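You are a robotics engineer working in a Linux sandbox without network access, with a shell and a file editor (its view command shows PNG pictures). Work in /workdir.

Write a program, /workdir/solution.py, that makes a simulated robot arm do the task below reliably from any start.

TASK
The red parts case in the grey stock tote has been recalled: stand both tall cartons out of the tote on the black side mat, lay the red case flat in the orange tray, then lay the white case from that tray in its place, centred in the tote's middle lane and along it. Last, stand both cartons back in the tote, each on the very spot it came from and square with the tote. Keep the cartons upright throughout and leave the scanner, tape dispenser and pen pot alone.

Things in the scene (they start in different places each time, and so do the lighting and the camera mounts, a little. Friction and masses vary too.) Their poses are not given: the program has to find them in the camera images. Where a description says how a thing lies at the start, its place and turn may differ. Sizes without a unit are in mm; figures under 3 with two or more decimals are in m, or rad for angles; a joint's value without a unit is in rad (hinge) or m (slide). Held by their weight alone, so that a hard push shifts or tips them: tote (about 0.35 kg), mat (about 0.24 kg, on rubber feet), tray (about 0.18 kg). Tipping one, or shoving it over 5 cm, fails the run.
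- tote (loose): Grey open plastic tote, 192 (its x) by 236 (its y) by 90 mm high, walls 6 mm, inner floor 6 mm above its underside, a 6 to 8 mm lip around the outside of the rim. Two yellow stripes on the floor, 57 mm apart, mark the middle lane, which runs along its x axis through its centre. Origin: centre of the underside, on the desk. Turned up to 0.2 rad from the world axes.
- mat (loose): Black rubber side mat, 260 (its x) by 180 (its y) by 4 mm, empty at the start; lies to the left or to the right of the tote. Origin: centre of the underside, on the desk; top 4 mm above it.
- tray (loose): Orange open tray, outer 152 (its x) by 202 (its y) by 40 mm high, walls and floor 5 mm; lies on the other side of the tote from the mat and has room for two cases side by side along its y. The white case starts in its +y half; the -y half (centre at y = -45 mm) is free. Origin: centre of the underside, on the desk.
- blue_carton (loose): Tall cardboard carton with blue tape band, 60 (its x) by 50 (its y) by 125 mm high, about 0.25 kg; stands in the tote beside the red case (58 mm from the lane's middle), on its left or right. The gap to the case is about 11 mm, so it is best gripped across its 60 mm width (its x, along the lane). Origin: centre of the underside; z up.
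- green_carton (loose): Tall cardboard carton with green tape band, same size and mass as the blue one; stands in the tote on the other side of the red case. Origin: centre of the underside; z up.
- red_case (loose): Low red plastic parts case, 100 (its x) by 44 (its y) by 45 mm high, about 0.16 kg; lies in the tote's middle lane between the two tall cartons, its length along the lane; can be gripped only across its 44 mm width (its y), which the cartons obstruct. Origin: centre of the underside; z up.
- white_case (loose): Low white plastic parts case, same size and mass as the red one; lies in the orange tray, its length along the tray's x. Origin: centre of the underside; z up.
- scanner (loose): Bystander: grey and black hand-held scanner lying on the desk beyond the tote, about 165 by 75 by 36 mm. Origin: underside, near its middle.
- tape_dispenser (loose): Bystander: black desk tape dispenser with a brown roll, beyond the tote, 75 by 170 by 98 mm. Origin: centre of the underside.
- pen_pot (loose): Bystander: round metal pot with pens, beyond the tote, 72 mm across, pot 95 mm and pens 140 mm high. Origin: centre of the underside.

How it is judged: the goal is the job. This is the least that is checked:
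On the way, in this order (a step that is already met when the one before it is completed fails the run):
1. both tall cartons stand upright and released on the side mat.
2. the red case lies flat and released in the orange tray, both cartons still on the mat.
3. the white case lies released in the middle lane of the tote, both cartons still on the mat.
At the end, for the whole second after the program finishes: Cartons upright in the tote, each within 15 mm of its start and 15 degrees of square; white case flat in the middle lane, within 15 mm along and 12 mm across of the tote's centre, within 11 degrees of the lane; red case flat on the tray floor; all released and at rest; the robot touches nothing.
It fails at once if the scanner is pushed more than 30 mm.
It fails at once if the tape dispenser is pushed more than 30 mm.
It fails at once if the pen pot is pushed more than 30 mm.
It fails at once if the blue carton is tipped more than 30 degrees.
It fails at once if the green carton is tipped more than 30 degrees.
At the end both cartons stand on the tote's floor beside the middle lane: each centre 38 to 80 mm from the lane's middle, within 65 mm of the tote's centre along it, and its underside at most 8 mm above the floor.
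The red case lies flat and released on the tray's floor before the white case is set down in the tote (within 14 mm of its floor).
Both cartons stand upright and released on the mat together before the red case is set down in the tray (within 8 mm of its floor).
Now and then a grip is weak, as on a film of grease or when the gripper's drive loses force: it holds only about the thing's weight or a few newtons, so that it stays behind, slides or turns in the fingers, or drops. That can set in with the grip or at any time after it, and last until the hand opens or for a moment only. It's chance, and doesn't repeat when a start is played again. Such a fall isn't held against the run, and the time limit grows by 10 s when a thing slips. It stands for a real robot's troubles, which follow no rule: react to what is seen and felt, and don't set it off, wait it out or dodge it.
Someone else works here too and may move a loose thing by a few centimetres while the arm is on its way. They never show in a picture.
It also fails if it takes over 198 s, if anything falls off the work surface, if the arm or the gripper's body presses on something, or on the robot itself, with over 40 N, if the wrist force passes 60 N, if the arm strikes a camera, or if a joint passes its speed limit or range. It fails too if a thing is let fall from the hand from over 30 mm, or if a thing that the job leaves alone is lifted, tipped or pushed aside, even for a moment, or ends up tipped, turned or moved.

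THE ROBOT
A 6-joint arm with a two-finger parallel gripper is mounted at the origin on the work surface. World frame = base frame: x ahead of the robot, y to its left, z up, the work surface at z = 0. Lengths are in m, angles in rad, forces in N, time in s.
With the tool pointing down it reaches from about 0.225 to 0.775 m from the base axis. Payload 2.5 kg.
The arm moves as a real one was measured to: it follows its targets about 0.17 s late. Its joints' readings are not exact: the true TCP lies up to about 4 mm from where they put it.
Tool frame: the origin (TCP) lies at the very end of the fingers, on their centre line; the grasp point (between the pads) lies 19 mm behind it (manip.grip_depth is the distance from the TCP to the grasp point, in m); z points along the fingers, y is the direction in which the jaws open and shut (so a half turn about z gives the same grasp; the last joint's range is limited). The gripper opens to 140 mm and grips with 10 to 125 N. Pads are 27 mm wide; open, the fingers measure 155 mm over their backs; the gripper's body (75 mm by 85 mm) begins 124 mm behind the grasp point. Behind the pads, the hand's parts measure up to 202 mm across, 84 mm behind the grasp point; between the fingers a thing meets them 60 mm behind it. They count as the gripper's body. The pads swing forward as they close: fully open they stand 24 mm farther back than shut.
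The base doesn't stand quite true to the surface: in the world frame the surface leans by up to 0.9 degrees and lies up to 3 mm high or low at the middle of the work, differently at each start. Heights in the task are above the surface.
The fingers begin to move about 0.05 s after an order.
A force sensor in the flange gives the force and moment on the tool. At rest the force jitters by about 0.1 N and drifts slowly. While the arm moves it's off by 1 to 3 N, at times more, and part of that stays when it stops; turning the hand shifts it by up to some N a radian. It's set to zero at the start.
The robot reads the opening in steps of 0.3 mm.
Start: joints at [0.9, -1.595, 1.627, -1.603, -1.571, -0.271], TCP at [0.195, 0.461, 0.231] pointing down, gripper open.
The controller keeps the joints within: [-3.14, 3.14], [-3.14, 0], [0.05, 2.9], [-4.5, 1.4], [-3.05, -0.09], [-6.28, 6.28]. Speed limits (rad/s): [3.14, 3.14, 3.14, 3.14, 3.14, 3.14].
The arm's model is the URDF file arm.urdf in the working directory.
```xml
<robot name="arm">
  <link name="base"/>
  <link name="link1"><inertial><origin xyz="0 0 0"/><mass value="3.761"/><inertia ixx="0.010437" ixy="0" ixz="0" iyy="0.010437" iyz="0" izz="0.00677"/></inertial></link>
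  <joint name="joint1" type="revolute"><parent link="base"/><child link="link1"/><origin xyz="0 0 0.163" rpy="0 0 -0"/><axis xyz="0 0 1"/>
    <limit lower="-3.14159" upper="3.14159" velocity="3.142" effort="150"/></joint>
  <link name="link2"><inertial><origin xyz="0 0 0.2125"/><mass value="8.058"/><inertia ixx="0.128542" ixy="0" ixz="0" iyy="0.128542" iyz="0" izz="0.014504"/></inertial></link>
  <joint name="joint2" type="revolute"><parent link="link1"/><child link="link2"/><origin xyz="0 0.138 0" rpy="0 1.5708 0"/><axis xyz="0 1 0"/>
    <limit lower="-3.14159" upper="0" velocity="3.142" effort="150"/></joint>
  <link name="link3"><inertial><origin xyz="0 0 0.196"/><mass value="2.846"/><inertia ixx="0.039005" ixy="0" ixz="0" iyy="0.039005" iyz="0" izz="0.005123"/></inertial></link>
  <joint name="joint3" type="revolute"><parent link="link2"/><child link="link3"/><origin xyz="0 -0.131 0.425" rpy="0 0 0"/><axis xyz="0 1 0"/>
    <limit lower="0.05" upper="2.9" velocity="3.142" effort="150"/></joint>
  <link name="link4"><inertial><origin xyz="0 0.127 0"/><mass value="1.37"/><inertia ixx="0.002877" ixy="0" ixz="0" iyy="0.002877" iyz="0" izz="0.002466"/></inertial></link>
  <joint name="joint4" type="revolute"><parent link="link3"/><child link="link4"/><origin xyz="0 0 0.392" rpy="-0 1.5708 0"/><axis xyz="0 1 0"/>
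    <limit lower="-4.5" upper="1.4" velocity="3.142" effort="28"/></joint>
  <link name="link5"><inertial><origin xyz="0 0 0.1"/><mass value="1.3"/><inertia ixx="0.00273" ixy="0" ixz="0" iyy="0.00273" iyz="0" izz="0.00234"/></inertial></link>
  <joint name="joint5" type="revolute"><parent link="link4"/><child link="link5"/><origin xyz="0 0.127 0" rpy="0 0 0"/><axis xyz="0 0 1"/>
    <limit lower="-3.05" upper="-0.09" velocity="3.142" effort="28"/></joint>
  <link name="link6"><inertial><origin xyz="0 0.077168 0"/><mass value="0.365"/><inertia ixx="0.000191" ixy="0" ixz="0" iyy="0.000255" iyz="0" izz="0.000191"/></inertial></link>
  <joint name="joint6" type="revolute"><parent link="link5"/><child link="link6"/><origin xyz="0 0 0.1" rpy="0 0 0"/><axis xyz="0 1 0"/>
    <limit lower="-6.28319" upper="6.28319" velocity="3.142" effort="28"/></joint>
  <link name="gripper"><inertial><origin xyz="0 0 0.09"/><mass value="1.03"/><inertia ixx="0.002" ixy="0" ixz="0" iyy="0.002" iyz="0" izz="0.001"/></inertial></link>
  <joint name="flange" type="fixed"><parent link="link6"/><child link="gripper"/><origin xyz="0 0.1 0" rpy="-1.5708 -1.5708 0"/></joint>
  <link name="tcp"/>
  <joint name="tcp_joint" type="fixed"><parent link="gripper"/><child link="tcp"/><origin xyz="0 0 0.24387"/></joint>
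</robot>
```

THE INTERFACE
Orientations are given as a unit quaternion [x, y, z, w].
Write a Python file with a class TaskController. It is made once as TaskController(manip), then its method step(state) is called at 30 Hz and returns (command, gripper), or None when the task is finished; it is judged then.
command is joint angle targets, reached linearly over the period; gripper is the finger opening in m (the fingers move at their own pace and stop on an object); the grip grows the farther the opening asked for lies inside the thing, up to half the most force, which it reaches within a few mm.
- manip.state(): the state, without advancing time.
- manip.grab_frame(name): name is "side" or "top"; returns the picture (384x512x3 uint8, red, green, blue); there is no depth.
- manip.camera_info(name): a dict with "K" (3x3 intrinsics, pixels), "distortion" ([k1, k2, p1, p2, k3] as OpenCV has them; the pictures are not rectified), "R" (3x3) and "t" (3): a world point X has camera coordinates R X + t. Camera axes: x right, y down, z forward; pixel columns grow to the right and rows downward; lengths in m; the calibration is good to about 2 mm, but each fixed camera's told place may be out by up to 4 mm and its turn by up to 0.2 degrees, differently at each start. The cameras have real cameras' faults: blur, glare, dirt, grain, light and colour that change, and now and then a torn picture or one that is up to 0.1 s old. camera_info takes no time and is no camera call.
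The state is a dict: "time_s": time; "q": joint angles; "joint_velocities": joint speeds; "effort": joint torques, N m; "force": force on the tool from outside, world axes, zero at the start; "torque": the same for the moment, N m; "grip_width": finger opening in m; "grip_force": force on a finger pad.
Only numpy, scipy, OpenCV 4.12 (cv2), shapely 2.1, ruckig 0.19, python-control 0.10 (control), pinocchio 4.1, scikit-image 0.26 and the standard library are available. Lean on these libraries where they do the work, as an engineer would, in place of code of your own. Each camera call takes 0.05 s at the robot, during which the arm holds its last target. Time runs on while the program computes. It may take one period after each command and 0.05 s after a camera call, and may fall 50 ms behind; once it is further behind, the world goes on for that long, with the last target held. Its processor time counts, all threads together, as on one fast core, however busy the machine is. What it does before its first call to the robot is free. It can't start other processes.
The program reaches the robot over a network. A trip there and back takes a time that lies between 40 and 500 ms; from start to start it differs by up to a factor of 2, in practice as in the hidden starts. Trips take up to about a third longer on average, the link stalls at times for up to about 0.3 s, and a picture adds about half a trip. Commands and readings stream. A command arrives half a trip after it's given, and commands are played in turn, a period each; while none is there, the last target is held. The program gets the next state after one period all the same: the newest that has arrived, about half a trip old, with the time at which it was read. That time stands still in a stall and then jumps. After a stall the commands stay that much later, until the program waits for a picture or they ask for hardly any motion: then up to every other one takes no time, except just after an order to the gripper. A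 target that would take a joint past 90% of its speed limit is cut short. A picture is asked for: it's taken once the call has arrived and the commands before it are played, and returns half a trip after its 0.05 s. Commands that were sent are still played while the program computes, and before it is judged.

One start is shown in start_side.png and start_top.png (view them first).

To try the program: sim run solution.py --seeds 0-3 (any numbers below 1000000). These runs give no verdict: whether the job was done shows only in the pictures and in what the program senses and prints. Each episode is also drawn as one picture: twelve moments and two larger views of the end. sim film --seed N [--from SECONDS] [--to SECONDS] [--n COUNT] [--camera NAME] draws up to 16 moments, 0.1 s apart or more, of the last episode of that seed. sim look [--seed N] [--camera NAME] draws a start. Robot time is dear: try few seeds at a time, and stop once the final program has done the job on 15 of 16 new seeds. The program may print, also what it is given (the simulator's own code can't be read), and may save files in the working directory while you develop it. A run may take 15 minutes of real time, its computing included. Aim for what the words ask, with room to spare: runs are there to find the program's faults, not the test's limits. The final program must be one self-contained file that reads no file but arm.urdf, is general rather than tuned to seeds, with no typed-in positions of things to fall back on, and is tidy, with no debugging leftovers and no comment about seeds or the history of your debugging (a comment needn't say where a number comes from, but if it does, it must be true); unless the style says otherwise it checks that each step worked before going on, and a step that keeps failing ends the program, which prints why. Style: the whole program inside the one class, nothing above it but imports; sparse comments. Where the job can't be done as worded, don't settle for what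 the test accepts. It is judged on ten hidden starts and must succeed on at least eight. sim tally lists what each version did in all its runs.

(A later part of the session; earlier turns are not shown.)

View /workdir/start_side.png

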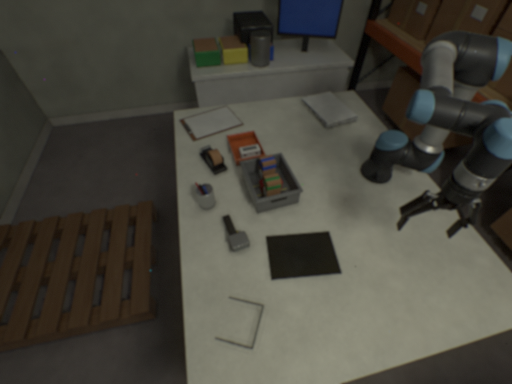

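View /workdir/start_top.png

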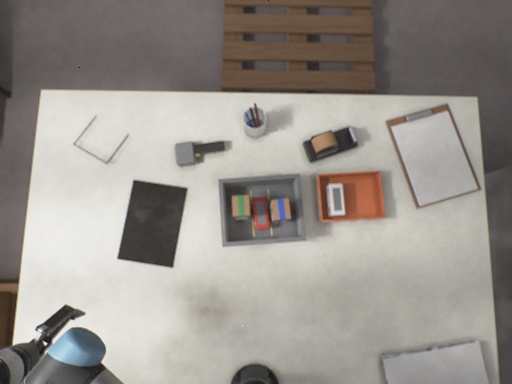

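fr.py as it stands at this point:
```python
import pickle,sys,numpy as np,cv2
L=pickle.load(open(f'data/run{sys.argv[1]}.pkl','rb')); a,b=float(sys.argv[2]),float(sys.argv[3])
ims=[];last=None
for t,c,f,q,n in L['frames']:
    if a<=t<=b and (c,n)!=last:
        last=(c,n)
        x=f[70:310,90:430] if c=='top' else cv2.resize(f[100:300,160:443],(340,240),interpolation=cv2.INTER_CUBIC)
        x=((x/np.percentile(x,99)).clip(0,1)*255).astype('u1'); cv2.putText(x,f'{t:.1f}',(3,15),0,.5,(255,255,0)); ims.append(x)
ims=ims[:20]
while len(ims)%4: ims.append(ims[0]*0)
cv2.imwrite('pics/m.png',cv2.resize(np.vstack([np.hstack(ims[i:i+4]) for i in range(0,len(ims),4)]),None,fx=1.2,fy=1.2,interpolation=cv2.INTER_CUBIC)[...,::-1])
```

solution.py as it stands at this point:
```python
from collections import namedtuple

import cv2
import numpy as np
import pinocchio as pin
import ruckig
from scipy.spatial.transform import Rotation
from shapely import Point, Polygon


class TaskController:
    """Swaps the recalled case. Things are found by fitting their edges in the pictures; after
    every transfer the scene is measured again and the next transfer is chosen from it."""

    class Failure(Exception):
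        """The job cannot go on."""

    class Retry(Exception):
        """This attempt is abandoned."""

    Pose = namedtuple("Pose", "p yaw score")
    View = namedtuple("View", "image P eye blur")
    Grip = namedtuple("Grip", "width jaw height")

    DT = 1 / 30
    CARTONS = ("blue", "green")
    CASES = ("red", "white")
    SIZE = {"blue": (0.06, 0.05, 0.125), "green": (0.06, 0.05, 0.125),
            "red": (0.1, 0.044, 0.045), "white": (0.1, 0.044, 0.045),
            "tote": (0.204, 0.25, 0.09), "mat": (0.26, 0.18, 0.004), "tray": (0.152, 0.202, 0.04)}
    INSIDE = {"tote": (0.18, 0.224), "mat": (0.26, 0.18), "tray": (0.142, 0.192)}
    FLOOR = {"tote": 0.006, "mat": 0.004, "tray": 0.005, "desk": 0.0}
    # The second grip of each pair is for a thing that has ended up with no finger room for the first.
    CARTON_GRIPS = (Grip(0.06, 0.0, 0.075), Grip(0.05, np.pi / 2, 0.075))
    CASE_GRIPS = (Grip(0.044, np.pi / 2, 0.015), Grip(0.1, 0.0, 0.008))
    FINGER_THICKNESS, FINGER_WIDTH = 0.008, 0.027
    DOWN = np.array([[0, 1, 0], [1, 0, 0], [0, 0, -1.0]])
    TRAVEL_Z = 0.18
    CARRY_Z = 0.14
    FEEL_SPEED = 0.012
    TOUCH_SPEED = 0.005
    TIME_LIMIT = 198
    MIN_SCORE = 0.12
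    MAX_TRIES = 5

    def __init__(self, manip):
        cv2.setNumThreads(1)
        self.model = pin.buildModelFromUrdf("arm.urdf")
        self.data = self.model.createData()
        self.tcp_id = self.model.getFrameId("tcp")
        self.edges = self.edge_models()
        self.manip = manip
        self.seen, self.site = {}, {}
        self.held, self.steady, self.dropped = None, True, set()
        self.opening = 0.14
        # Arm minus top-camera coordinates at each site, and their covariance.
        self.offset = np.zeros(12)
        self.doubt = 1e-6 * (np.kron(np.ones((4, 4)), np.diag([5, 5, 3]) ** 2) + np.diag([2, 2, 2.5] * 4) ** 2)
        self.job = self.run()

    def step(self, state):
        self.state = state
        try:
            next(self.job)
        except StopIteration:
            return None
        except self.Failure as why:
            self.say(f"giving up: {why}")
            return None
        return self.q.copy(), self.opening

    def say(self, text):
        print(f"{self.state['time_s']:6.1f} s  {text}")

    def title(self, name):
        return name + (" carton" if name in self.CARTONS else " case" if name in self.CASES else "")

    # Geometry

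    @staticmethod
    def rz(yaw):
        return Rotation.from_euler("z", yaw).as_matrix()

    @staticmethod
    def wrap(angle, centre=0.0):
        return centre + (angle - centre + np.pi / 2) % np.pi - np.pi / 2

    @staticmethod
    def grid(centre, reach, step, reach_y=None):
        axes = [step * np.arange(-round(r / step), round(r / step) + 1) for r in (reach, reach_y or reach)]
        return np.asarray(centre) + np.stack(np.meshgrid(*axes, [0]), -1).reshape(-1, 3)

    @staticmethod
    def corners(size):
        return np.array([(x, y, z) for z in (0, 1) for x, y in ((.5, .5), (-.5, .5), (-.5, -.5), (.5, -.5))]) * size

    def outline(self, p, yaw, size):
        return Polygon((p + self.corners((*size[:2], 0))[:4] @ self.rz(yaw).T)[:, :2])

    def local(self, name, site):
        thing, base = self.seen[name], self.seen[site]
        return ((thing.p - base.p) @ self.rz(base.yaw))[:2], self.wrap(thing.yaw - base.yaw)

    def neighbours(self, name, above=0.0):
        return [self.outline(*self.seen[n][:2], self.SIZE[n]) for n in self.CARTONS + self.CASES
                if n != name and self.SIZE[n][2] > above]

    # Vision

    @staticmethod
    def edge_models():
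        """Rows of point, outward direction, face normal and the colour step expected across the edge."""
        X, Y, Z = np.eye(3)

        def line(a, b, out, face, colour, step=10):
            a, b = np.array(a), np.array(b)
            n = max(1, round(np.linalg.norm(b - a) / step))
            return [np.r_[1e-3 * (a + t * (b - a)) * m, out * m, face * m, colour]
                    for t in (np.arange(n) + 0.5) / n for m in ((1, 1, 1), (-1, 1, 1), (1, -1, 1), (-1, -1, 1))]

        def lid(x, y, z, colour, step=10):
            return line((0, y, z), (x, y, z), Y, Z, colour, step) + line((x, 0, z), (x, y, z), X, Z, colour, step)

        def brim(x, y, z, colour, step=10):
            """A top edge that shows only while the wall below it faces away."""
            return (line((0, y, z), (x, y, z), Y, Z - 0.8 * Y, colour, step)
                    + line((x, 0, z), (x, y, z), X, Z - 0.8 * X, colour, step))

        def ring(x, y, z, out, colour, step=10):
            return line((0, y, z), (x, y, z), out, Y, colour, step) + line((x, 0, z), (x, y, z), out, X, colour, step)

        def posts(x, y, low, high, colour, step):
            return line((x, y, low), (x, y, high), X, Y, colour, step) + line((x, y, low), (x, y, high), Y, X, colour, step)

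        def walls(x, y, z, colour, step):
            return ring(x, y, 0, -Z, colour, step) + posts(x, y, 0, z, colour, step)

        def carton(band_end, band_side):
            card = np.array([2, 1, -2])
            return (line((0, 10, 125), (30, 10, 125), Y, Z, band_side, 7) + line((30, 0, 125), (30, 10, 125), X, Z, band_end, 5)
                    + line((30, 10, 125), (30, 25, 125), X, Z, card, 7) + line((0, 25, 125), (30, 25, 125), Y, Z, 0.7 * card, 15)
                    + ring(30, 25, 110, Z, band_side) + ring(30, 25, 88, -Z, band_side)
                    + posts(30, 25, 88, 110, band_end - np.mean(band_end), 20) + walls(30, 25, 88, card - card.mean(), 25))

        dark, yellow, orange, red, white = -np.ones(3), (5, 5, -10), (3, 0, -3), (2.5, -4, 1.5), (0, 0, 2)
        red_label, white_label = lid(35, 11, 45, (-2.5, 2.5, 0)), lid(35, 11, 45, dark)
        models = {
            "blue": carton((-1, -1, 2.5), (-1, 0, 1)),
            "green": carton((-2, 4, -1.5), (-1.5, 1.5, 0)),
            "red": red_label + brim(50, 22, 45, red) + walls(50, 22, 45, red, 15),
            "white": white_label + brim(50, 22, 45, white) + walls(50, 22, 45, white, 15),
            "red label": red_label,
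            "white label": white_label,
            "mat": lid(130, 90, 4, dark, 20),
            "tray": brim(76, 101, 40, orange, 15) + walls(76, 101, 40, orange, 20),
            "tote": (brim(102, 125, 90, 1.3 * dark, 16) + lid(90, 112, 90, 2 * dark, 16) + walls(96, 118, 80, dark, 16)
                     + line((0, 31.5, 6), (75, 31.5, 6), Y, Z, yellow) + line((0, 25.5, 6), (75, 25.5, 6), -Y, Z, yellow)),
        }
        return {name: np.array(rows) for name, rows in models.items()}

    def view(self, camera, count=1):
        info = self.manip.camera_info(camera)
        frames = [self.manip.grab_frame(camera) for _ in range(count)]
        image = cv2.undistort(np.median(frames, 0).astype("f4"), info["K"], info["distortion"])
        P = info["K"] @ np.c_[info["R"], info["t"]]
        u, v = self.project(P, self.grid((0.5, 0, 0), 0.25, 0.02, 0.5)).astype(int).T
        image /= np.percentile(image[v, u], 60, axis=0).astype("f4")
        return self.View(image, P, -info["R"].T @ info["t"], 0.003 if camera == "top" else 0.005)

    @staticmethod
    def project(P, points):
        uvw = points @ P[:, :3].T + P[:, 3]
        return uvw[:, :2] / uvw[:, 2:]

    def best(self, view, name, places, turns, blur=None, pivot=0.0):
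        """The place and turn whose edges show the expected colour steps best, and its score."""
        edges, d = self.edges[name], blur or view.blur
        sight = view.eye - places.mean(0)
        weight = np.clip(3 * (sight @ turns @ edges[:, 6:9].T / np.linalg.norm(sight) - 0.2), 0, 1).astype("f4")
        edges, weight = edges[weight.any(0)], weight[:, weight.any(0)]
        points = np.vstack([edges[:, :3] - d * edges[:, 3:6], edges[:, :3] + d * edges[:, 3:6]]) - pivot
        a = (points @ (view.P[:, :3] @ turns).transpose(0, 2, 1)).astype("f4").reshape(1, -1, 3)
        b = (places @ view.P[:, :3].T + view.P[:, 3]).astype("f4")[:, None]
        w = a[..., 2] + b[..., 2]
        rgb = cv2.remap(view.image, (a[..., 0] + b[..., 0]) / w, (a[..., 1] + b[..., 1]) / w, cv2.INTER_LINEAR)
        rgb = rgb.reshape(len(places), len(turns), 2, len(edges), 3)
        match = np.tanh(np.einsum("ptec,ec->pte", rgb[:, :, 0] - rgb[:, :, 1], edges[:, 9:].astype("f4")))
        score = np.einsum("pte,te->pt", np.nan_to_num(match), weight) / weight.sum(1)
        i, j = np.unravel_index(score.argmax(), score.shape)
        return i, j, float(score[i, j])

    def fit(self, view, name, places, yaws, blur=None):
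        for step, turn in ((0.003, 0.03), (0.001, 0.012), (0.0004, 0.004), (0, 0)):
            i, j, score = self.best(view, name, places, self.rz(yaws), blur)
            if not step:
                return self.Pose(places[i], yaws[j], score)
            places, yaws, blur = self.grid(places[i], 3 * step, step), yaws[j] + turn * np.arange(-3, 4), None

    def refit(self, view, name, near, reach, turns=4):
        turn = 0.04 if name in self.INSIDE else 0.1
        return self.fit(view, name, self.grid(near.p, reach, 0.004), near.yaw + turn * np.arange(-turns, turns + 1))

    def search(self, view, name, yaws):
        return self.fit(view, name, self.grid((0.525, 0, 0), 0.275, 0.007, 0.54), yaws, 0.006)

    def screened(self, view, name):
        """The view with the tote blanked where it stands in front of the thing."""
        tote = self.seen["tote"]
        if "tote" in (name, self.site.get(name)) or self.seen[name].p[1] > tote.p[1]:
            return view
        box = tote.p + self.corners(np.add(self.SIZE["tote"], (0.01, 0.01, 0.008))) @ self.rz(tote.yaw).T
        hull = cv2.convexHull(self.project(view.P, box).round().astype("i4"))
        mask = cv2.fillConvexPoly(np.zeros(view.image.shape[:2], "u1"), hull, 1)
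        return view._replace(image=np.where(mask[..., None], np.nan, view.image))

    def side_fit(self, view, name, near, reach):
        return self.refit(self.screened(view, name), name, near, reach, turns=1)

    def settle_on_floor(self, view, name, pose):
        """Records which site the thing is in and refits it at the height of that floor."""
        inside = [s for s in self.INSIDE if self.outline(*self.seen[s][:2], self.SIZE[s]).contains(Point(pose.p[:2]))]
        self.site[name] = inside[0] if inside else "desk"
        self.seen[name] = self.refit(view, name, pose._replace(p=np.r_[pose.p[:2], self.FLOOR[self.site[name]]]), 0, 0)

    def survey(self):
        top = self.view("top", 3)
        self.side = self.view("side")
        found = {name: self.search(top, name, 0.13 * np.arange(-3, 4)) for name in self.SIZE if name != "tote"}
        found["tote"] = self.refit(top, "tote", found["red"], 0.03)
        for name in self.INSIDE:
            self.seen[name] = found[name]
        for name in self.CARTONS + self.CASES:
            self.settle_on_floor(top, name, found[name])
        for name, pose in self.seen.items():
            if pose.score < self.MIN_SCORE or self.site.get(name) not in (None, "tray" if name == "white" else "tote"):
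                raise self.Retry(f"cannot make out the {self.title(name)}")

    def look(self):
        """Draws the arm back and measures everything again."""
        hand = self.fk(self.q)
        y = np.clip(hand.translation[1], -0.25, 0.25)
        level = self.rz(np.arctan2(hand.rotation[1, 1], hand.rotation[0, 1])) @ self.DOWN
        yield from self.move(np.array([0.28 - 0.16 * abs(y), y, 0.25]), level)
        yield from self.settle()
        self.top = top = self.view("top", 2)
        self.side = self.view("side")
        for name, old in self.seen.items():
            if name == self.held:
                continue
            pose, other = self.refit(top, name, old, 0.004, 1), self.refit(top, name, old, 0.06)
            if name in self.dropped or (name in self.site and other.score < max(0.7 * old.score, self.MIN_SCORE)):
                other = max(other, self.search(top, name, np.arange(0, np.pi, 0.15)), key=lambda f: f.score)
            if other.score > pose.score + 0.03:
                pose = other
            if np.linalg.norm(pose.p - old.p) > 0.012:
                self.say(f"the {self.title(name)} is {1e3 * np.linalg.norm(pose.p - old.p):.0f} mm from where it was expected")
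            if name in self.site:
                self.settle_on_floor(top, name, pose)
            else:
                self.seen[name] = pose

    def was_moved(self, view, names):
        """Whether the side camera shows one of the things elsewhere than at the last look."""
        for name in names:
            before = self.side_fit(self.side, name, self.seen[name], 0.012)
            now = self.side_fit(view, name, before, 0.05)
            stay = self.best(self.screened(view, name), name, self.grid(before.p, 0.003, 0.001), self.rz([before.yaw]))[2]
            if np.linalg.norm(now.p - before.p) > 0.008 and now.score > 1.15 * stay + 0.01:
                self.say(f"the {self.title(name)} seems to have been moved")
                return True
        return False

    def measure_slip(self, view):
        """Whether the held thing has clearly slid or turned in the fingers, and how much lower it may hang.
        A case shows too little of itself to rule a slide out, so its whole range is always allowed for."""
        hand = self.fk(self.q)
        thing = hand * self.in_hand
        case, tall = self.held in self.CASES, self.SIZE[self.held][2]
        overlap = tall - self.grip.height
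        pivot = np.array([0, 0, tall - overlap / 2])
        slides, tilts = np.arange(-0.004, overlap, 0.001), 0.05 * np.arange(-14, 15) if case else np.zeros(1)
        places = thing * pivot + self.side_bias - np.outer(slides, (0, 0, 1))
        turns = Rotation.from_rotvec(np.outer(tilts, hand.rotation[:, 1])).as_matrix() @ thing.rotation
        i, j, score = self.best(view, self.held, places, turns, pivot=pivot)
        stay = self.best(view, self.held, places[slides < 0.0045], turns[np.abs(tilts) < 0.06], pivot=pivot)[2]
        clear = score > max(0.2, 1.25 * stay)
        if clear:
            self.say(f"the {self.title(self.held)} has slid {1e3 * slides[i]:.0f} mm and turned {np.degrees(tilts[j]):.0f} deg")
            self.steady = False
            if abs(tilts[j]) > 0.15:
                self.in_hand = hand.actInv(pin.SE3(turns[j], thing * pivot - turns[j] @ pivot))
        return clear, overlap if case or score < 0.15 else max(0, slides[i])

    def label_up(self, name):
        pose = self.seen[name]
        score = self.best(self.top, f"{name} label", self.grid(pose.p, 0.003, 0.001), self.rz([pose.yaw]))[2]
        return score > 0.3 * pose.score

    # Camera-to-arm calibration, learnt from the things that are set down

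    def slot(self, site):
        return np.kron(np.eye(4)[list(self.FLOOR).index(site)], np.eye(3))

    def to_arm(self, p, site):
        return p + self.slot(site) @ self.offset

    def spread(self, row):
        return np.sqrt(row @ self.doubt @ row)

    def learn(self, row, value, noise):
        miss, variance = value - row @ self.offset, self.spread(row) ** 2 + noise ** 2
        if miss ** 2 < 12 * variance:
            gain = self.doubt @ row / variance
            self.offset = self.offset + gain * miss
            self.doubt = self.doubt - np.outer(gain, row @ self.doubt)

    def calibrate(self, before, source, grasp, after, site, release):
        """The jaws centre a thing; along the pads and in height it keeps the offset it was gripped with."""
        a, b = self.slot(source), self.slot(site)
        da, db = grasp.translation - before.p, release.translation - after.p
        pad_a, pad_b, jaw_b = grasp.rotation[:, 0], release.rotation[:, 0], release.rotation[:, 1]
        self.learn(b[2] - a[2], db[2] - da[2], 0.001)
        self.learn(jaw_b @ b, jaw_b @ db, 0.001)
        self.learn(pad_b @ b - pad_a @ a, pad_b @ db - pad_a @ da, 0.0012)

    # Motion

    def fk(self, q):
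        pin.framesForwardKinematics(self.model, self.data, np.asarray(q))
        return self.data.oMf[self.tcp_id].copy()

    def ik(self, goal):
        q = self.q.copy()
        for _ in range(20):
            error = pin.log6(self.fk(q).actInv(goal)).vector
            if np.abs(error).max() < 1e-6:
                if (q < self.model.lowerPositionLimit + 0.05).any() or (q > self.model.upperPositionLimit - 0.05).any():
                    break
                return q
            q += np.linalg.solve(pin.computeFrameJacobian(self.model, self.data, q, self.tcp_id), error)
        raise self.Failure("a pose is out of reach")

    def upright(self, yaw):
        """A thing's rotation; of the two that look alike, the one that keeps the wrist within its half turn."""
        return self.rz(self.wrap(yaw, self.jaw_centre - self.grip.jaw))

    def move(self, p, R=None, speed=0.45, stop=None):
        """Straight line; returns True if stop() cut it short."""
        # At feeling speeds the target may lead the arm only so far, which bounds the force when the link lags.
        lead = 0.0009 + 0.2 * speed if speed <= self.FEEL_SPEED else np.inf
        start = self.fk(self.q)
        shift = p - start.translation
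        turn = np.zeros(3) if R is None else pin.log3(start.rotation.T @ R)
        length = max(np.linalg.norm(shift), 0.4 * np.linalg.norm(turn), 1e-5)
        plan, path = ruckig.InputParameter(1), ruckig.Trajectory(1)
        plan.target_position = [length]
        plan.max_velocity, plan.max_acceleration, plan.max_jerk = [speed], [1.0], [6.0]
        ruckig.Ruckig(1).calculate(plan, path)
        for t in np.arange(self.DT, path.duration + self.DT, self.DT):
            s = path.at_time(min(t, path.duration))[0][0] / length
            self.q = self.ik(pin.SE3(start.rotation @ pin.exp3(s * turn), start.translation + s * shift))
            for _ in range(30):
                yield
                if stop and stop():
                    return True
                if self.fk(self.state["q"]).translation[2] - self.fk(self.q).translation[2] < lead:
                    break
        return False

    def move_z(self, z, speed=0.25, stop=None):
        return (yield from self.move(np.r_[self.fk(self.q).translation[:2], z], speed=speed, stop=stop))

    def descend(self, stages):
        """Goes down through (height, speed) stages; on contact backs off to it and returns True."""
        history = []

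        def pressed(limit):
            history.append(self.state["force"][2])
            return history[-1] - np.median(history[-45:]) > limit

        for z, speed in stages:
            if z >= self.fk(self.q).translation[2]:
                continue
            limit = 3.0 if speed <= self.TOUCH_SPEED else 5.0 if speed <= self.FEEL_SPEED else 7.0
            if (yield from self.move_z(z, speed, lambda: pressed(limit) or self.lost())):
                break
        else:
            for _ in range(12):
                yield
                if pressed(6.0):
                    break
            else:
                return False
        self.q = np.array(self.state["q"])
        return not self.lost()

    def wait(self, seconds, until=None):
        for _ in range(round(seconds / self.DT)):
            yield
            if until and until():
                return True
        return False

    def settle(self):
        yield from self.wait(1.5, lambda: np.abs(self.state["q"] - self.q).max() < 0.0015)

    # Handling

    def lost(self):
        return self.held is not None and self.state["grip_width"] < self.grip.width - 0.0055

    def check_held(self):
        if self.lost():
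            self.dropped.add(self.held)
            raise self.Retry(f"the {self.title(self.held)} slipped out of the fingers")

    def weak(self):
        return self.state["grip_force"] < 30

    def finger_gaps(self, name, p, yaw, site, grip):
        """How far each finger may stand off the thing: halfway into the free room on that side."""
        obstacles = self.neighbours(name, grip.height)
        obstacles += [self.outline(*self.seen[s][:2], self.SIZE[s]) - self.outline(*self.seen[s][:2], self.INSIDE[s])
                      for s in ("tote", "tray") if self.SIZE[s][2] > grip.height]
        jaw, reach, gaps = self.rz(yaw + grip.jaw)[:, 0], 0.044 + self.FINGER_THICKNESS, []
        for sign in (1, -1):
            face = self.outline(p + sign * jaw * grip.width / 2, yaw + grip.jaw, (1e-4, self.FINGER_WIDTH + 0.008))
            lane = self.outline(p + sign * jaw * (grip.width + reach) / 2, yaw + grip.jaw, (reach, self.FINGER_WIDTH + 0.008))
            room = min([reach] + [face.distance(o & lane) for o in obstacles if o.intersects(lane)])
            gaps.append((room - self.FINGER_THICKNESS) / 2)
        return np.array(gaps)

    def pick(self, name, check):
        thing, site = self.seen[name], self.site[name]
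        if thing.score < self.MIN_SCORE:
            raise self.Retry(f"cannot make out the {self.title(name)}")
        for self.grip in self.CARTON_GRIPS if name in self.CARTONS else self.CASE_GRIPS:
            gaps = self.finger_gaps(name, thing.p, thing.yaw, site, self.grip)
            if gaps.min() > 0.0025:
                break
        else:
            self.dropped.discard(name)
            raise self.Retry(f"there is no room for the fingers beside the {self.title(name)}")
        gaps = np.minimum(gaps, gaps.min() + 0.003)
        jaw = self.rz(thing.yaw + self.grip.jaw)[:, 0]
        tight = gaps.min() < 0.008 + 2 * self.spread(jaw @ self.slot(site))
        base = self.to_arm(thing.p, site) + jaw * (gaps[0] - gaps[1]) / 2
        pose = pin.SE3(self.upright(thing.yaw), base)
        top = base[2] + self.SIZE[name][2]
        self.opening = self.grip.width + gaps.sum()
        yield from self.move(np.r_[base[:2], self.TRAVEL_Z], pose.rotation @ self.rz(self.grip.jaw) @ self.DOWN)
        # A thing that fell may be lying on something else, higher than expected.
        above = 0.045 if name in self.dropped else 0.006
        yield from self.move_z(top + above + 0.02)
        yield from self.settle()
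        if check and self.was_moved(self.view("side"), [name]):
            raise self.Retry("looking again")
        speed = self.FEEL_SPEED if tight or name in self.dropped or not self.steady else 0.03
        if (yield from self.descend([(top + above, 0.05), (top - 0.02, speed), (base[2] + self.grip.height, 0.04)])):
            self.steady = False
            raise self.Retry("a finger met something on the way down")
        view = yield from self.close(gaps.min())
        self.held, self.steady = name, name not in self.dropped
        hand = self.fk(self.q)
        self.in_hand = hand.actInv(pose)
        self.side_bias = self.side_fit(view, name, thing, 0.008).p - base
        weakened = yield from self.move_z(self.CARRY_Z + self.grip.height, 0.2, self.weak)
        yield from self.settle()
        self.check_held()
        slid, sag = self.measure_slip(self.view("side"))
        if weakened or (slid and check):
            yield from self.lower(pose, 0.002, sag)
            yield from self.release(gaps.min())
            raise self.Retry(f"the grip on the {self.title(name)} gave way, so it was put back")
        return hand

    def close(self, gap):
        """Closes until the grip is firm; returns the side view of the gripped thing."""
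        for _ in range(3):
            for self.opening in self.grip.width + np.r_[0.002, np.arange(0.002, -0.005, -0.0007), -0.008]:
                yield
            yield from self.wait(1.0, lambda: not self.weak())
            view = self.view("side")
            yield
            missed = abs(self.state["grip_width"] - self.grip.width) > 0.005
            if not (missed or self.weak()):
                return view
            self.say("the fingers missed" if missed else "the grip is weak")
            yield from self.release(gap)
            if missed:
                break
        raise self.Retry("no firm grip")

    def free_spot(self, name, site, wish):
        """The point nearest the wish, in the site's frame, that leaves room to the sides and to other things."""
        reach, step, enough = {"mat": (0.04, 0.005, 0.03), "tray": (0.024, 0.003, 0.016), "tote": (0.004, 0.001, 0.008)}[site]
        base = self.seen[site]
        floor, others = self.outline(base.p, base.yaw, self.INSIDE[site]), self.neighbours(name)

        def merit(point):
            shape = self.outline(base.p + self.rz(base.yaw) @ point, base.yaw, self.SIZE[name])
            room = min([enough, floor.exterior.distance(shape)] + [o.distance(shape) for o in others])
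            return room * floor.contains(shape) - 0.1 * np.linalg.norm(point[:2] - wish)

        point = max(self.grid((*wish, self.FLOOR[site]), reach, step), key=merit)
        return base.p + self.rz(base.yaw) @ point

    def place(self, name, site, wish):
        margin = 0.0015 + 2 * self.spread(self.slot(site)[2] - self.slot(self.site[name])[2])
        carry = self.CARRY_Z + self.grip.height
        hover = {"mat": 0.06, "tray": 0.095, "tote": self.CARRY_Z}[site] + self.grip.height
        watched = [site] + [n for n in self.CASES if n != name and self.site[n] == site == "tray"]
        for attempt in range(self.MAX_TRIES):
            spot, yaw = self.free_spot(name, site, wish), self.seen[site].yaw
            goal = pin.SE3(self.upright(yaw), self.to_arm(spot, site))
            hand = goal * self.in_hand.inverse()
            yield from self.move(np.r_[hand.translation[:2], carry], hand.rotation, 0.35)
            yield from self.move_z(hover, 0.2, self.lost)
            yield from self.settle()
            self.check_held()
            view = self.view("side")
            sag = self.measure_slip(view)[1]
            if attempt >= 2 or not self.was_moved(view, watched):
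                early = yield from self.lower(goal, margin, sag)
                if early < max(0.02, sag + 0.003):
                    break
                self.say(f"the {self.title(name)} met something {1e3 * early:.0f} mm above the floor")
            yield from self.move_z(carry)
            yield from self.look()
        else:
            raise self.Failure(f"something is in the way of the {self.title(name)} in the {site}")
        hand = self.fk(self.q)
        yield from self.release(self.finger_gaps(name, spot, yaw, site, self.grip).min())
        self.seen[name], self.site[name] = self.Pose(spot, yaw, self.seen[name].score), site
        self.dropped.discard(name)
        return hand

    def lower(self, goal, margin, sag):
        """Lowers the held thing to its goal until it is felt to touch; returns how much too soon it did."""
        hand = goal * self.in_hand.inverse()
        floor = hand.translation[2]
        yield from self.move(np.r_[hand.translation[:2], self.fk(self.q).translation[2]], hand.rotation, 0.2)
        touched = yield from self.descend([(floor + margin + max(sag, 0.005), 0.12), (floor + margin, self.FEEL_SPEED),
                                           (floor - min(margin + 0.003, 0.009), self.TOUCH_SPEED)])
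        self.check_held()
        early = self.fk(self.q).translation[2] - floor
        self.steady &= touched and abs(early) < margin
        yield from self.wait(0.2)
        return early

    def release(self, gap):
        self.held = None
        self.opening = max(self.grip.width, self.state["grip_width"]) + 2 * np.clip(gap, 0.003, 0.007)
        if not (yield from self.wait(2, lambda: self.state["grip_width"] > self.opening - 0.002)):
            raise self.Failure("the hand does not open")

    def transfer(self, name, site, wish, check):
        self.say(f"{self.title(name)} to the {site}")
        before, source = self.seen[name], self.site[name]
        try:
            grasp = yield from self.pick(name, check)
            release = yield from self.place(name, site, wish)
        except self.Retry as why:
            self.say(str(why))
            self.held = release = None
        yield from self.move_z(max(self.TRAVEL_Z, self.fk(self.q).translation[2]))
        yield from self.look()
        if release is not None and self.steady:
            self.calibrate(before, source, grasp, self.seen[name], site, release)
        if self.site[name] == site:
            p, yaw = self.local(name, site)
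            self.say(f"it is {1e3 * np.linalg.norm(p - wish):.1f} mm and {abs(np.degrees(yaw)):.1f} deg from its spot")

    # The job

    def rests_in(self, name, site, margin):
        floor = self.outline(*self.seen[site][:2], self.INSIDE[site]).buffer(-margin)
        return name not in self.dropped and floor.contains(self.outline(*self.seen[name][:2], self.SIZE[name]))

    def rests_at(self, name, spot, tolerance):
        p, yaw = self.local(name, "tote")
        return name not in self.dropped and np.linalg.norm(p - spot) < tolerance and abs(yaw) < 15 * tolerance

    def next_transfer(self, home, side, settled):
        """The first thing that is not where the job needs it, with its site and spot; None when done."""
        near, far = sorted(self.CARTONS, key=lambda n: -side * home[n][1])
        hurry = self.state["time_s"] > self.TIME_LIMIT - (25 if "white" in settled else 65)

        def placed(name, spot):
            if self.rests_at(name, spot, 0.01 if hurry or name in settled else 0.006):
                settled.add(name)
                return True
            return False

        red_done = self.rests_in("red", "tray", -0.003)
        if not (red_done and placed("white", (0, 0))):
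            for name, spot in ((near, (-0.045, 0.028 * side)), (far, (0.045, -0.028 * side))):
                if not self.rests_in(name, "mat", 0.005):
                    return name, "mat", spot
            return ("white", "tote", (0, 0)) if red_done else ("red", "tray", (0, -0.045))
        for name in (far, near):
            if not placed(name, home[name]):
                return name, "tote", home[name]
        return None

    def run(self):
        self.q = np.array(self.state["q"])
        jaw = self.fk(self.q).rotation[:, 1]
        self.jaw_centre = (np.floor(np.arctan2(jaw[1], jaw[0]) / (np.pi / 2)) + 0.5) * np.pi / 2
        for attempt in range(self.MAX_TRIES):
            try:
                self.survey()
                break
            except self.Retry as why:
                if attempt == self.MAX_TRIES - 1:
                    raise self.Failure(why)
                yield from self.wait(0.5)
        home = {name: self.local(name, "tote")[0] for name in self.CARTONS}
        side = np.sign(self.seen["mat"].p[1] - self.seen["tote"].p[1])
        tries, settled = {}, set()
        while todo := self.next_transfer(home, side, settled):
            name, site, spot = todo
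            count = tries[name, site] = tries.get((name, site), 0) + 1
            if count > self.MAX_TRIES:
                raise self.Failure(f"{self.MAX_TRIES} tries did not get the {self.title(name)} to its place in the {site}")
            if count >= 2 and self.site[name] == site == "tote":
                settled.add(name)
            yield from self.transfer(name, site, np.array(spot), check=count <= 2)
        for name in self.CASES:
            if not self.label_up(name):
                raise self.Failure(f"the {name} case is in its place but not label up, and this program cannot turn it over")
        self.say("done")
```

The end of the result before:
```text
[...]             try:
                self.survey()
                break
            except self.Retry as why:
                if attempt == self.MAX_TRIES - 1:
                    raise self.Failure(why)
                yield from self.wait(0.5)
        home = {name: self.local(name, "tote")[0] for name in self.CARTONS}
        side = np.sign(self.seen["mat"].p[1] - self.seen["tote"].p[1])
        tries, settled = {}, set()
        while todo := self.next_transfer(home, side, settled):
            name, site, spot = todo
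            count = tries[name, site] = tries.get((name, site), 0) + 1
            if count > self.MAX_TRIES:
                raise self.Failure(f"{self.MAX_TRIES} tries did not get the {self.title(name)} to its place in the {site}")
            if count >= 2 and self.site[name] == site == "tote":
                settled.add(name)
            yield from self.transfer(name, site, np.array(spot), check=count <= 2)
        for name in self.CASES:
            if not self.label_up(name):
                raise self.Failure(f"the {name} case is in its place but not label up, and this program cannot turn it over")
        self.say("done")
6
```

```bash
cd /workdir; python3 - <<'E'
for f in ('solution.py','src.py'):
    s=open(f).read()
    def R(a,b):
        global s
        assert s.count(a)==1,a
        s=s.replace(a,b)
    R('''            return line((x, y, low), (x, y, high), X, Y, colour, step) + line((x, y, low), (x, y, high), Y, X, colour, step)''',
'''            a, b = (x, y, low), (x, y, high)
            return line(a, b, X, Y, colour, step) + line(a, b, Y, X, colour, step)''')
    R("band_side, 7) + line((30, 0, 125)","band_side, 7)\n                    + line((30, 0, 125)")
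    R("card, 7) + line((0, 25, 125)","card, 7)\n                    + line((0, 25, 125)")
    R('''            if np.linalg.norm(pose.p - old.p) > 0.012:
                self.say(f"the {self.title(name)} is {1e3 * np.linalg.norm(pose.p - old.p):.0f} mm''','''            if (off := np.linalg.norm(pose.p - old.p)) > 0.012:
                self.say(f"the {self.title(name)} is {1e3 * off:.0f} mm''')
    R('''{1e3 * slides[i]:.0f} mm and turned''','''{1e3 * slides[i]:.0f} mm "\n                     f"and turned''')
    R('''{"mat": (0.04, 0.005, 0.03), "tray": (0.024, 0.003, 0.016), "tote"''','''{"mat": (0.04, 0.005, 0.03), "tray": (0.024, 0.003, 0.016),\n                               "tote"''')
    R('''        jaw, reach, gaps = self.rz(yaw + grip.jaw)[:, 0], 0.044 + self.FINGER_THICKNESS, []
''','''        jaw, gaps = self.rz(yaw + grip.jaw)[:, 0], []
        reach, wide = 0.044 + self.FINGER_THICKNESS, self.FINGER_WIDTH + 0.008
''')
    R("(1e-4, self.FINGER_WIDTH + 0.008)","(1e-4, wide)"); R("(reach, self.FINGER_WIDTH + 0.008)","(reach, wide)")
    open(f,'w').write(s)
E
awk 'length>125' solution.py | wc -l; sed -n 297,345p solution.py
cat > fin.sh <<'E'
sim run solution.py --seeds $1 > f.txt 2>&1; cat f.txt >> final.txt
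sed 's/peaks (.*limit)://' f.txt | grep -vE "printed|(carton|case) to the" | awk '/it is/{printf " [%s mm %s deg]",$5,$8;next}{printf "\n%s",$0}'
E
bash fin.sh 200-207
```

```text
0

    def label_up(self, name):
        pose = self.seen[name]
        score = self.best(self.top, f"{name} label", self.grid(pose.p, 0.003, 0.001), self.rz([pose.yaw]))[2]
        return score > 0.3 * pose.score

    # Camera-to-arm calibration, learnt from the things that are set down

    def slot(self, site):
        return np.kron(np.eye(4)[list(self.FLOOR).index(site)], np.eye(3))

    def to_arm(self, p, site):
        return p + self.slot(site) @ self.offset

    def spread(self, row):
        return np.sqrt(row @ self.doubt @ row)

    def learn(self, row, value, noise):
        miss, variance = value - row @ self.offset, self.spread(row) ** 2 + noise ** 2
        if miss ** 2 < 12 * variance:
            gain = self.doubt @ row / variance
            self.offset = self.offset + gain * miss
            self.doubt = self.doubt - np.outer(gain, row @ self.doubt)

    def calibrate(self, before, source, grasp, after, site, release):
        """The jaws centre a thing; along the pads and in height it keeps the offset it was gripped with."""
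        a, b = self.slot(source), self.slot(site)
        da, db = grasp.translation - before.p, release.translation - after.p
        pad_a, pad_b, jaw_b = grasp.rotation[:, 0], release.rotation[:, 0], release.rotation[:, 1]
        self.learn(b[2] - a[2], db[2] - da[2], 0.001)
        self.learn(jaw_b @ b, jaw_b @ db, 0.001)
        self.learn(pad_b @ b - pad_a @ a, pad_b @ db - pad_a @ da, 0.0012)

    # Motion

    def fk(self, q):
        pin.framesForwardKinematics(self.model, self.data, np.asarray(q))
        return self.data.oMf[self.tcp_id].copy()

    def ik(self, goal):
        q = self.q.copy()
        for _ in range(20):
            error = pin.log6(self.fk(q).actInv(goal)).vector
            if np.abs(error).max() < 1e-6:
                if (q < self.model.lowerPositionLimit + 0.05).any() or (q > self.model.upperPositionLimit - 0.05).any():
                    break
                return q
            q += np.linalg.solve(pin.computeFrameJacobian(self.model, self.data, q, self.tcp_id), error)
        raise self.Failure("a pose is out of reach")

seed 200: ran (111.89 s, 2.71 s of it while the program computed)
   {'wrist_N': 8.75, 'joint_speed': 0.45} [6.0 mm 0.7 deg] [2.0 mm 1.1 deg] [1.5 mm 0.0 deg] [0.0 mm 0.5 deg] [1.7 mm 0.2 deg] [1.9 mm 1.0 deg]
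     109.8 s  done
seed 201: ran (117.61 s, 2.33 s of it while the program computed)
   {'wrist_N': 10.29, 'joint_speed': 0.53} [2.8 mm 0.1 deg] [0.8 mm 1.1 deg] [7.4 mm 0.2 deg] [3.1 mm 0.2 deg] [1.0 mm 1.1 deg] [1.2 mm 1.4 deg]
     115.6 s  done
seed 202: ran (114.79 s, 1.56 s of it while the program computed)
   {'wrist_N': 16.41, 'joint_speed': 0.59} [2.6 mm 0.2 deg] [2.7 mm 0.5 deg] [0.6 mm 0.2 deg] [3.3 mm 0.0 deg] [2.4 mm 1.5 deg] [0.8 mm 0.1 deg]
     112.5 s  done
seed 203: ran (125.12 s, 3.12 s of it while the program computed)
   {'wrist_N': 23.37, 'joint_speed': 0.45}; upsets: ['mat was moved 23 mm at 12.7 s']
      13.2 s  the mat seems to have been moved
      15.9 s  the mat is 23 mm from where it was expected [4.6 mm 0.9 deg] [1.7 mm 0.3 deg] [7.8 mm 0.2 deg] [1.2 mm 0.2 deg] [1.5 mm 0.0 deg] [1.6 mm 0.9 deg]
     122.8 s  done
seed 204: ran (109.32 s, 1.67 s of it while the program computed)
   {'wrist_N': 16.48, 'joint_speed': 0.48} [3.0 mm 0.7 deg] [1.6 mm 0.5 deg] [1.5 mm 0.0 deg] [1.5 mm 0.5 deg] [0.5 mm 0.9 deg] [0.4 mm 0.2 deg]
     107.2 s  done
seed 205: ran (120.19 s, 1.81 s of it while the program computed)
   {'wrist_N': 27.61, 'joint_speed': 0.35}; upsets: ['mat was moved 21 mm at 11.1 s']
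      12.6 s  the mat seems to have been moved
      15.2 s  the mat is 21 mm from where it was expected [2.8 mm 0.3 deg] [1.3 mm 0.5 deg] [6.5 mm 0.7 deg] [1.0 mm 0.2 deg] [1.6 mm 0.5 deg] [1.6 mm 0.8 deg]
     117.9 s  done
seed 206: ran (124.78 s, 2.64 s of it while the program computed)
   {'wrist_N': 10.89, 'joint_speed': 0.56}; upsets: ['mat was moved 22 mm at 12.3 s']
      12.8 s  the mat seems to have been moved
      15.4 s  the mat is 23 mm from where it was expected [3.3 mm 0.0 deg] [4.2 mm 1.0 deg] [1.9 mm 1.1 deg] [5.5 mm 0.0 deg] [4.0 mm 0.9 deg] [2.0 mm 0.7 deg]
     122.7 s  done
seed 207: ran (132.16 s, 1.85 s of it while the program computed)
   {'wrist_N': 21.87, 'joint_speed': 0.53}; upsets: ['mat was moved 16 mm at 4.2 s']
      12.2 s  the mat seems to have been moved
      14.8 s  the mat is 17 mm from where it was expected [0.7 mm 0.2 deg] [1.7 mm 0.5 deg]
      54.6 s  the grip on the red case gave way, so it was put back [2.5 mm 0.8 deg]
      85.3 s  the grip is weak [1.9 mm 0.2 deg] [3.4 mm 0.2 deg] [0.5 mm 0.7 deg]
     130.1 s  done
seed 200 drawn, picture: /workdir/pics/film_95_200.png
seed 201 drawn, picture: /workdir/pics/film_95_201.png
seed 202 drawn, picture: /workdir/pics/film_95_202.png
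seed 203 drawn, picture: /workdir/pics/film_95_203.png
seed 204 drawn, picture: /workdir/pics/film_95_204.png
seed 205 drawn, picture: /workdir/pics/film_95_205.png
seed 206 drawn, picture: /workdir/pics/film_95_206.png
seed 207 drawn, picture: /workdir/pics/film_95_207.png
8 run
```

```bash
cd /workdir; bash fin.sh 208-215
```

View /workdir/pics/film_95_207.png

```text

seed 208: ran (116.42 s, 1.62 s of it while the program computed)
   {'wrist_N': 12.56, 'joint_speed': 0.66} [1.5 mm 0.9 deg] [1.0 mm 0.5 deg] [0.0 mm 0.0 deg] [0.6 mm 0.7 deg] [0.7 mm 0.7 deg] [0.8 mm 0.0 deg]
     114.3 s  done
seed 209: ran (128.76 s, 2.52 s of it while the program computed)
   {'wrist_N': 13.59, 'joint_speed': 0.55} [0.2 mm 0.5 deg] [0.2 mm 0.0 deg]
      46.1 s  the grip on the red case gave way, so it was put back
      55.9 s  the grip is weak
      56.9 s  the grip is weak [3.4 mm 0.0 deg] [1.4 mm 0.0 deg] [2.0 mm 0.5 deg] [0.4 mm 0.0 deg]
     126.5 s  done
seed 210: ran (143.65 s, 1.83 s of it while the program computed)
   {'wrist_N': 14.93, 'joint_speed': 0.67}; upsets: ['mat was moved 23 mm at 12.7 s']
      13.4 s  the mat seems to have been moved
      16.1 s  the mat is 21 mm from where it was expected [2.3 mm 0.2 deg] [5.0 mm 0.0 deg]
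      59.5 s  the grip on the red case gave way, so it was put back [6.6 mm 0.2 deg] [0.6 mm 0.5 deg] [3.8 mm 0.2 deg] [1.0 mm 0.2 deg]
     141.4 s  done
seed 211: ran (128.0 s, 3.08 s of it while the program computed)
   {'wrist_N': 14.56, 'joint_speed': 0.42}; upsets: ['mat was moved 22 mm at 12.7 s']
      13.3 s  the mat seems to have been moved
      15.9 s  the mat is 22 mm from where it was expected [8.2 mm 0.1 deg] [0.8 mm 0.0 deg] [3.4 mm 1.1 deg] [3.0 mm 0.5 deg] [2.1 mm 0.7 deg] [0.9 mm 1.3 deg]
     125.6 s  done
seed 212: ran (110.0 s, 2.42 s of it while the program computed)
   {'wrist_N': 10.08, 'joint_speed': 0.64} [0.6 mm 1.1 deg] [1.1 mm 1.3 deg] [0.9 mm 0.2 deg] [1.3 mm 1.1 deg] [2.7 mm 0.7 deg] [0.6 mm 1.0 deg]
     107.9 s  done
seed 213: ran (115.39 s, 2.29 s of it while the program computed)
   {'wrist_N': 9.75, 'joint_speed': 0.4} [7.6 mm 0.2 deg] [1.7 mm 0.3 deg] [6.0 mm 0.2 deg] [1.1 mm 0.2 deg] [1.3 mm 1.0 deg] [0.4 mm 0.7 deg]
     113.2 s  done
seed 214: ran (114.05 s, 1.74 s of it while the program computed)
   {'wrist_N': 13.52, 'joint_speed': 0.66}; upsets: ['mat was moved 24 mm at 10.9 s']
      12.3 s  the mat seems to have been moved
      15.1 s  the mat is 22 mm from where it was expected [4.8 mm 0.3 deg] [0.8 mm 0.7 deg] [1.5 mm 0.7 deg] [1.3 mm 0.2 deg] [3.2 mm 0.9 deg] [1.1 mm 0.5 deg]
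     112.0 s  done
seed 215: ran (119.01 s, 2.55 s of it while the program computed)
   {'wrist_N': 18.02, 'joint_speed': 0.48}; upsets: ['mat was moved 25 mm at 3.3 s']
      12.7 s  the mat seems to have been moved
      15.3 s  the mat is 25 mm from where it was expected [1.9 mm 1.4 deg] [1.3 mm 0.2 deg] [4.1 mm 0.5 deg] [0.6 mm 0.2 deg] [1.2 mm 0.9 deg] [1.5 mm 0.5 deg]
     116.8 s  done
seed 208 drawn, picture: /workdir/pics/film_103_208.png
seed 209 drawn, picture: /workdir/pics/film_103_209.png
seed 210 drawn, picture: /workdir/pics/film_103_210.png
seed 211 drawn, picture: /workdir/pics/film_103_211.png
seed 212 drawn, picture: /workdir/pics/film_103_212.png
seed 213 drawn, picture: /workdir/pics/film_103_213.png
seed 214 drawn, picture: /workdir/pics/film_103_214.png
seed 215 drawn, picture: /workdir/pics/film_103_215.png
8 run
```

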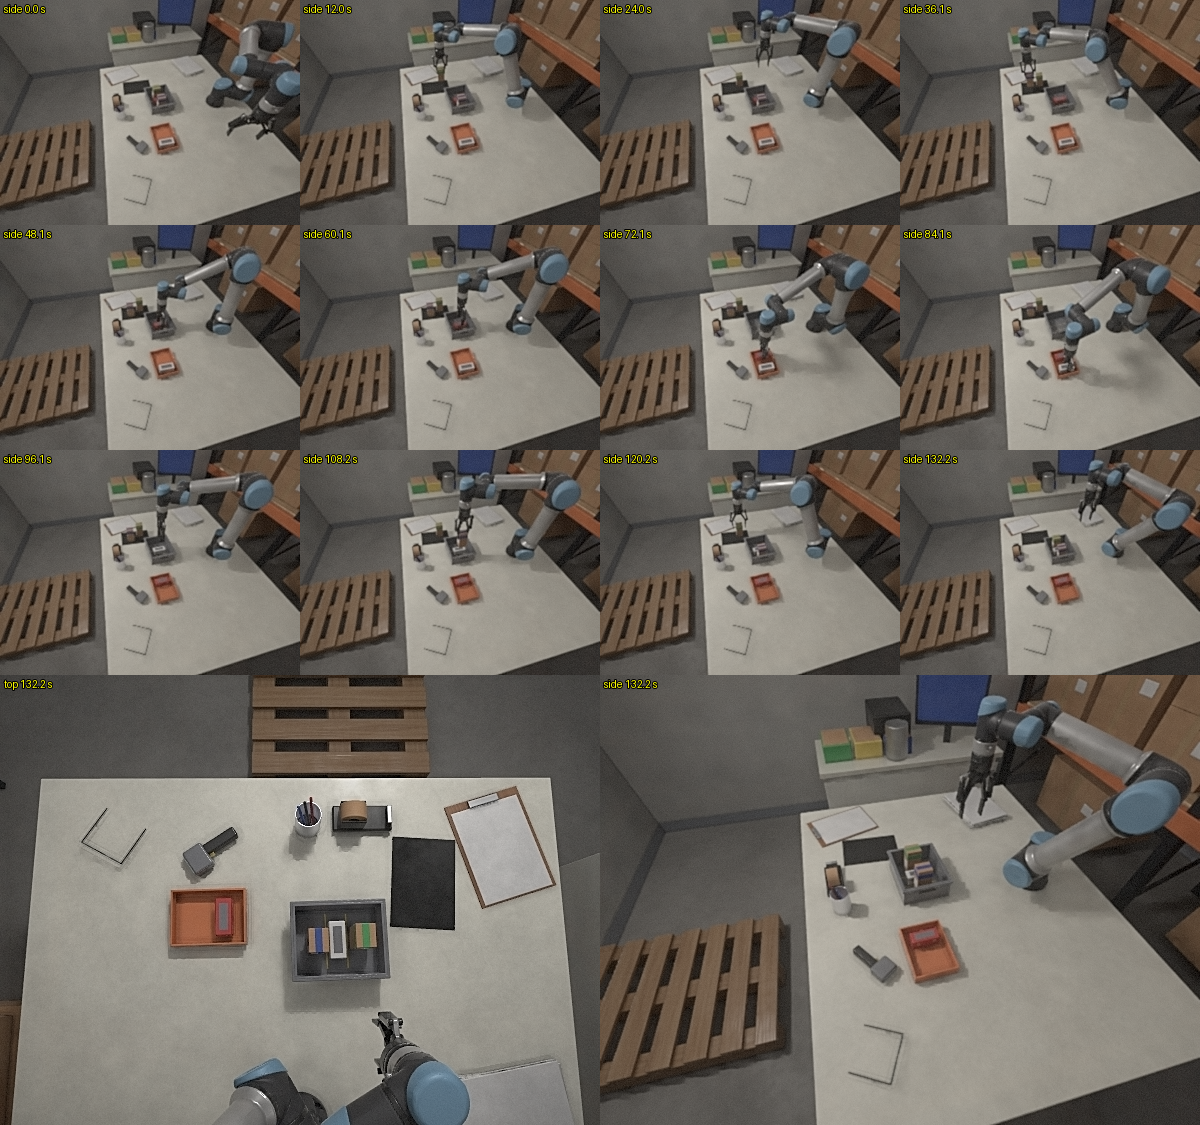

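```bash
cd /workdir; python3 - <<'E'
import cv2,glob,numpy as np
ims=[]
for s in range(200,216):
    a=cv2.imread(glob.glob(f'pics/film_*_{s}.png')[0])[770:1030,100:520].copy(); cv2.putText(a,str(s),(4,250),0,.6,(0,0,255),2); ims.append(a)
cv2.imwrite('pics/m.png',np.vstack([np.hstack(ims[i:i+4]) for i in range(0,16,4)]))
E
sim tally | tail -20; grep -nE "debug|seed|open\(" solution.py; wc -l solution.py; mkdir -p dev; mv v.py v1.py t1.py per.py probe.py pl.py fr.py tail*.py dev.py src.py *.sh *.txt data dev/; rm -rf __pycache__; ls
```

View /workdir/pics/m.png

```text
version 1, probe.py: 56 runs, on seeds 0-15,100-139; peak wrist force 0 N, highest fall 0 mm, largest shift of a thing to be left alone 0 mm
version 2, dev.py: 2 runs, on seeds 0-1; peak wrist force 63 N, highest fall 0 mm, largest shift of a thing to be left alone 517 mm
version 3, dev.py: 4 runs, on seeds 0-3; peak wrist force 69 N, highest fall 0 mm, largest shift of a thing to be left alone 295 mm
version 4, dev.py: 4 runs, on seeds 2-5; peak wrist force 28 N, highest fall 0 mm, largest shift of a thing to be left alone 2 mm
version 5, dev.py: 2 runs, on seeds 6-7; peak wrist force 61 N, highest fall 0 mm, largest shift of a thing to be left alone 514 mm
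version 6, dev.py: 1 runs, on seeds 6; peak wrist force 44 N, highest fall 0 mm, largest shift of a thing to be left alone 514 mm
version 7, dev.py: 10 runs, on seeds 6-15; peak wrist force 28 N, highest fall 11 mm, largest shift of a thing to be left alone 341 mm
version 8, dev.py: 6 runs, on seeds 6,8,11,15-17; peak wrist force 29 N, highest fall 0 mm, largest shift of a thing to be left alone 3 mm
version 9, dev.py: 2 runs, on seeds 18-19; peak wrist force 21 N, highest fall 74 mm, largest shift of a thing to be left alone 5 mm
version 10, solution.py as it stands: 16 runs, on seeds 200-215; peak wrist force 28 N, highest fall 0 mm, largest shift of a thing to be left alone 4 mm
638 solution.py
arm.urdf
dev
pics
solution.py
start_side.png
start_top.png
```

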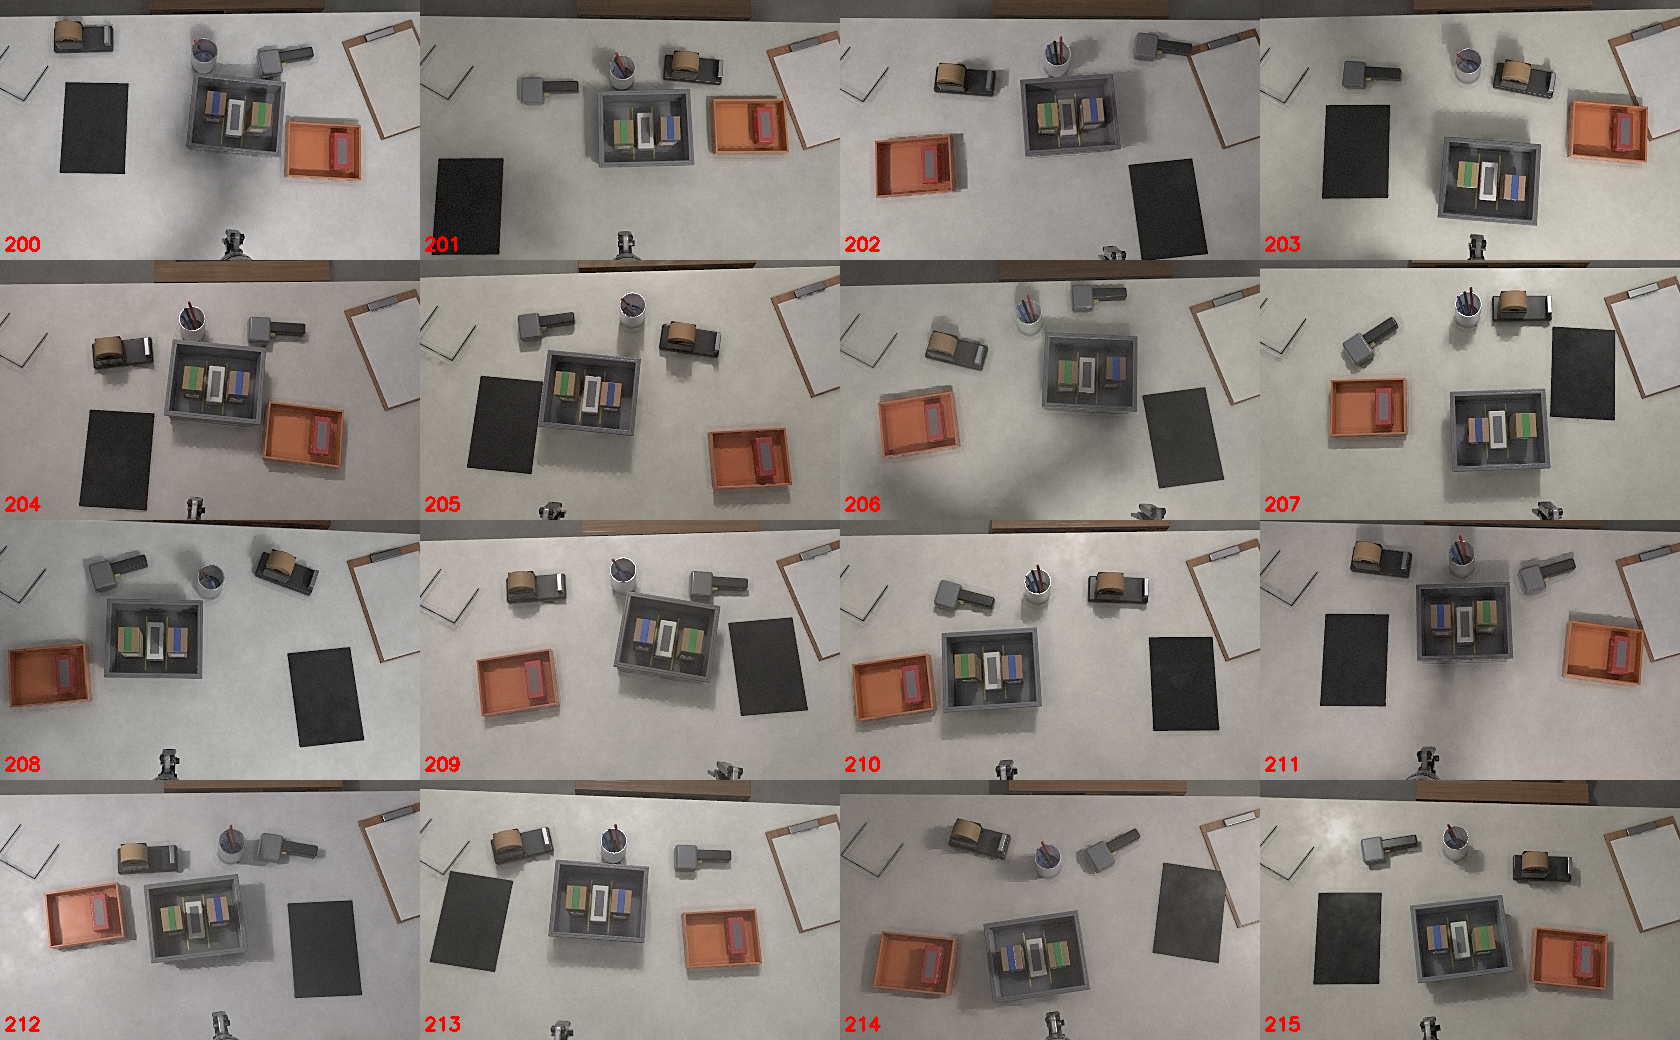

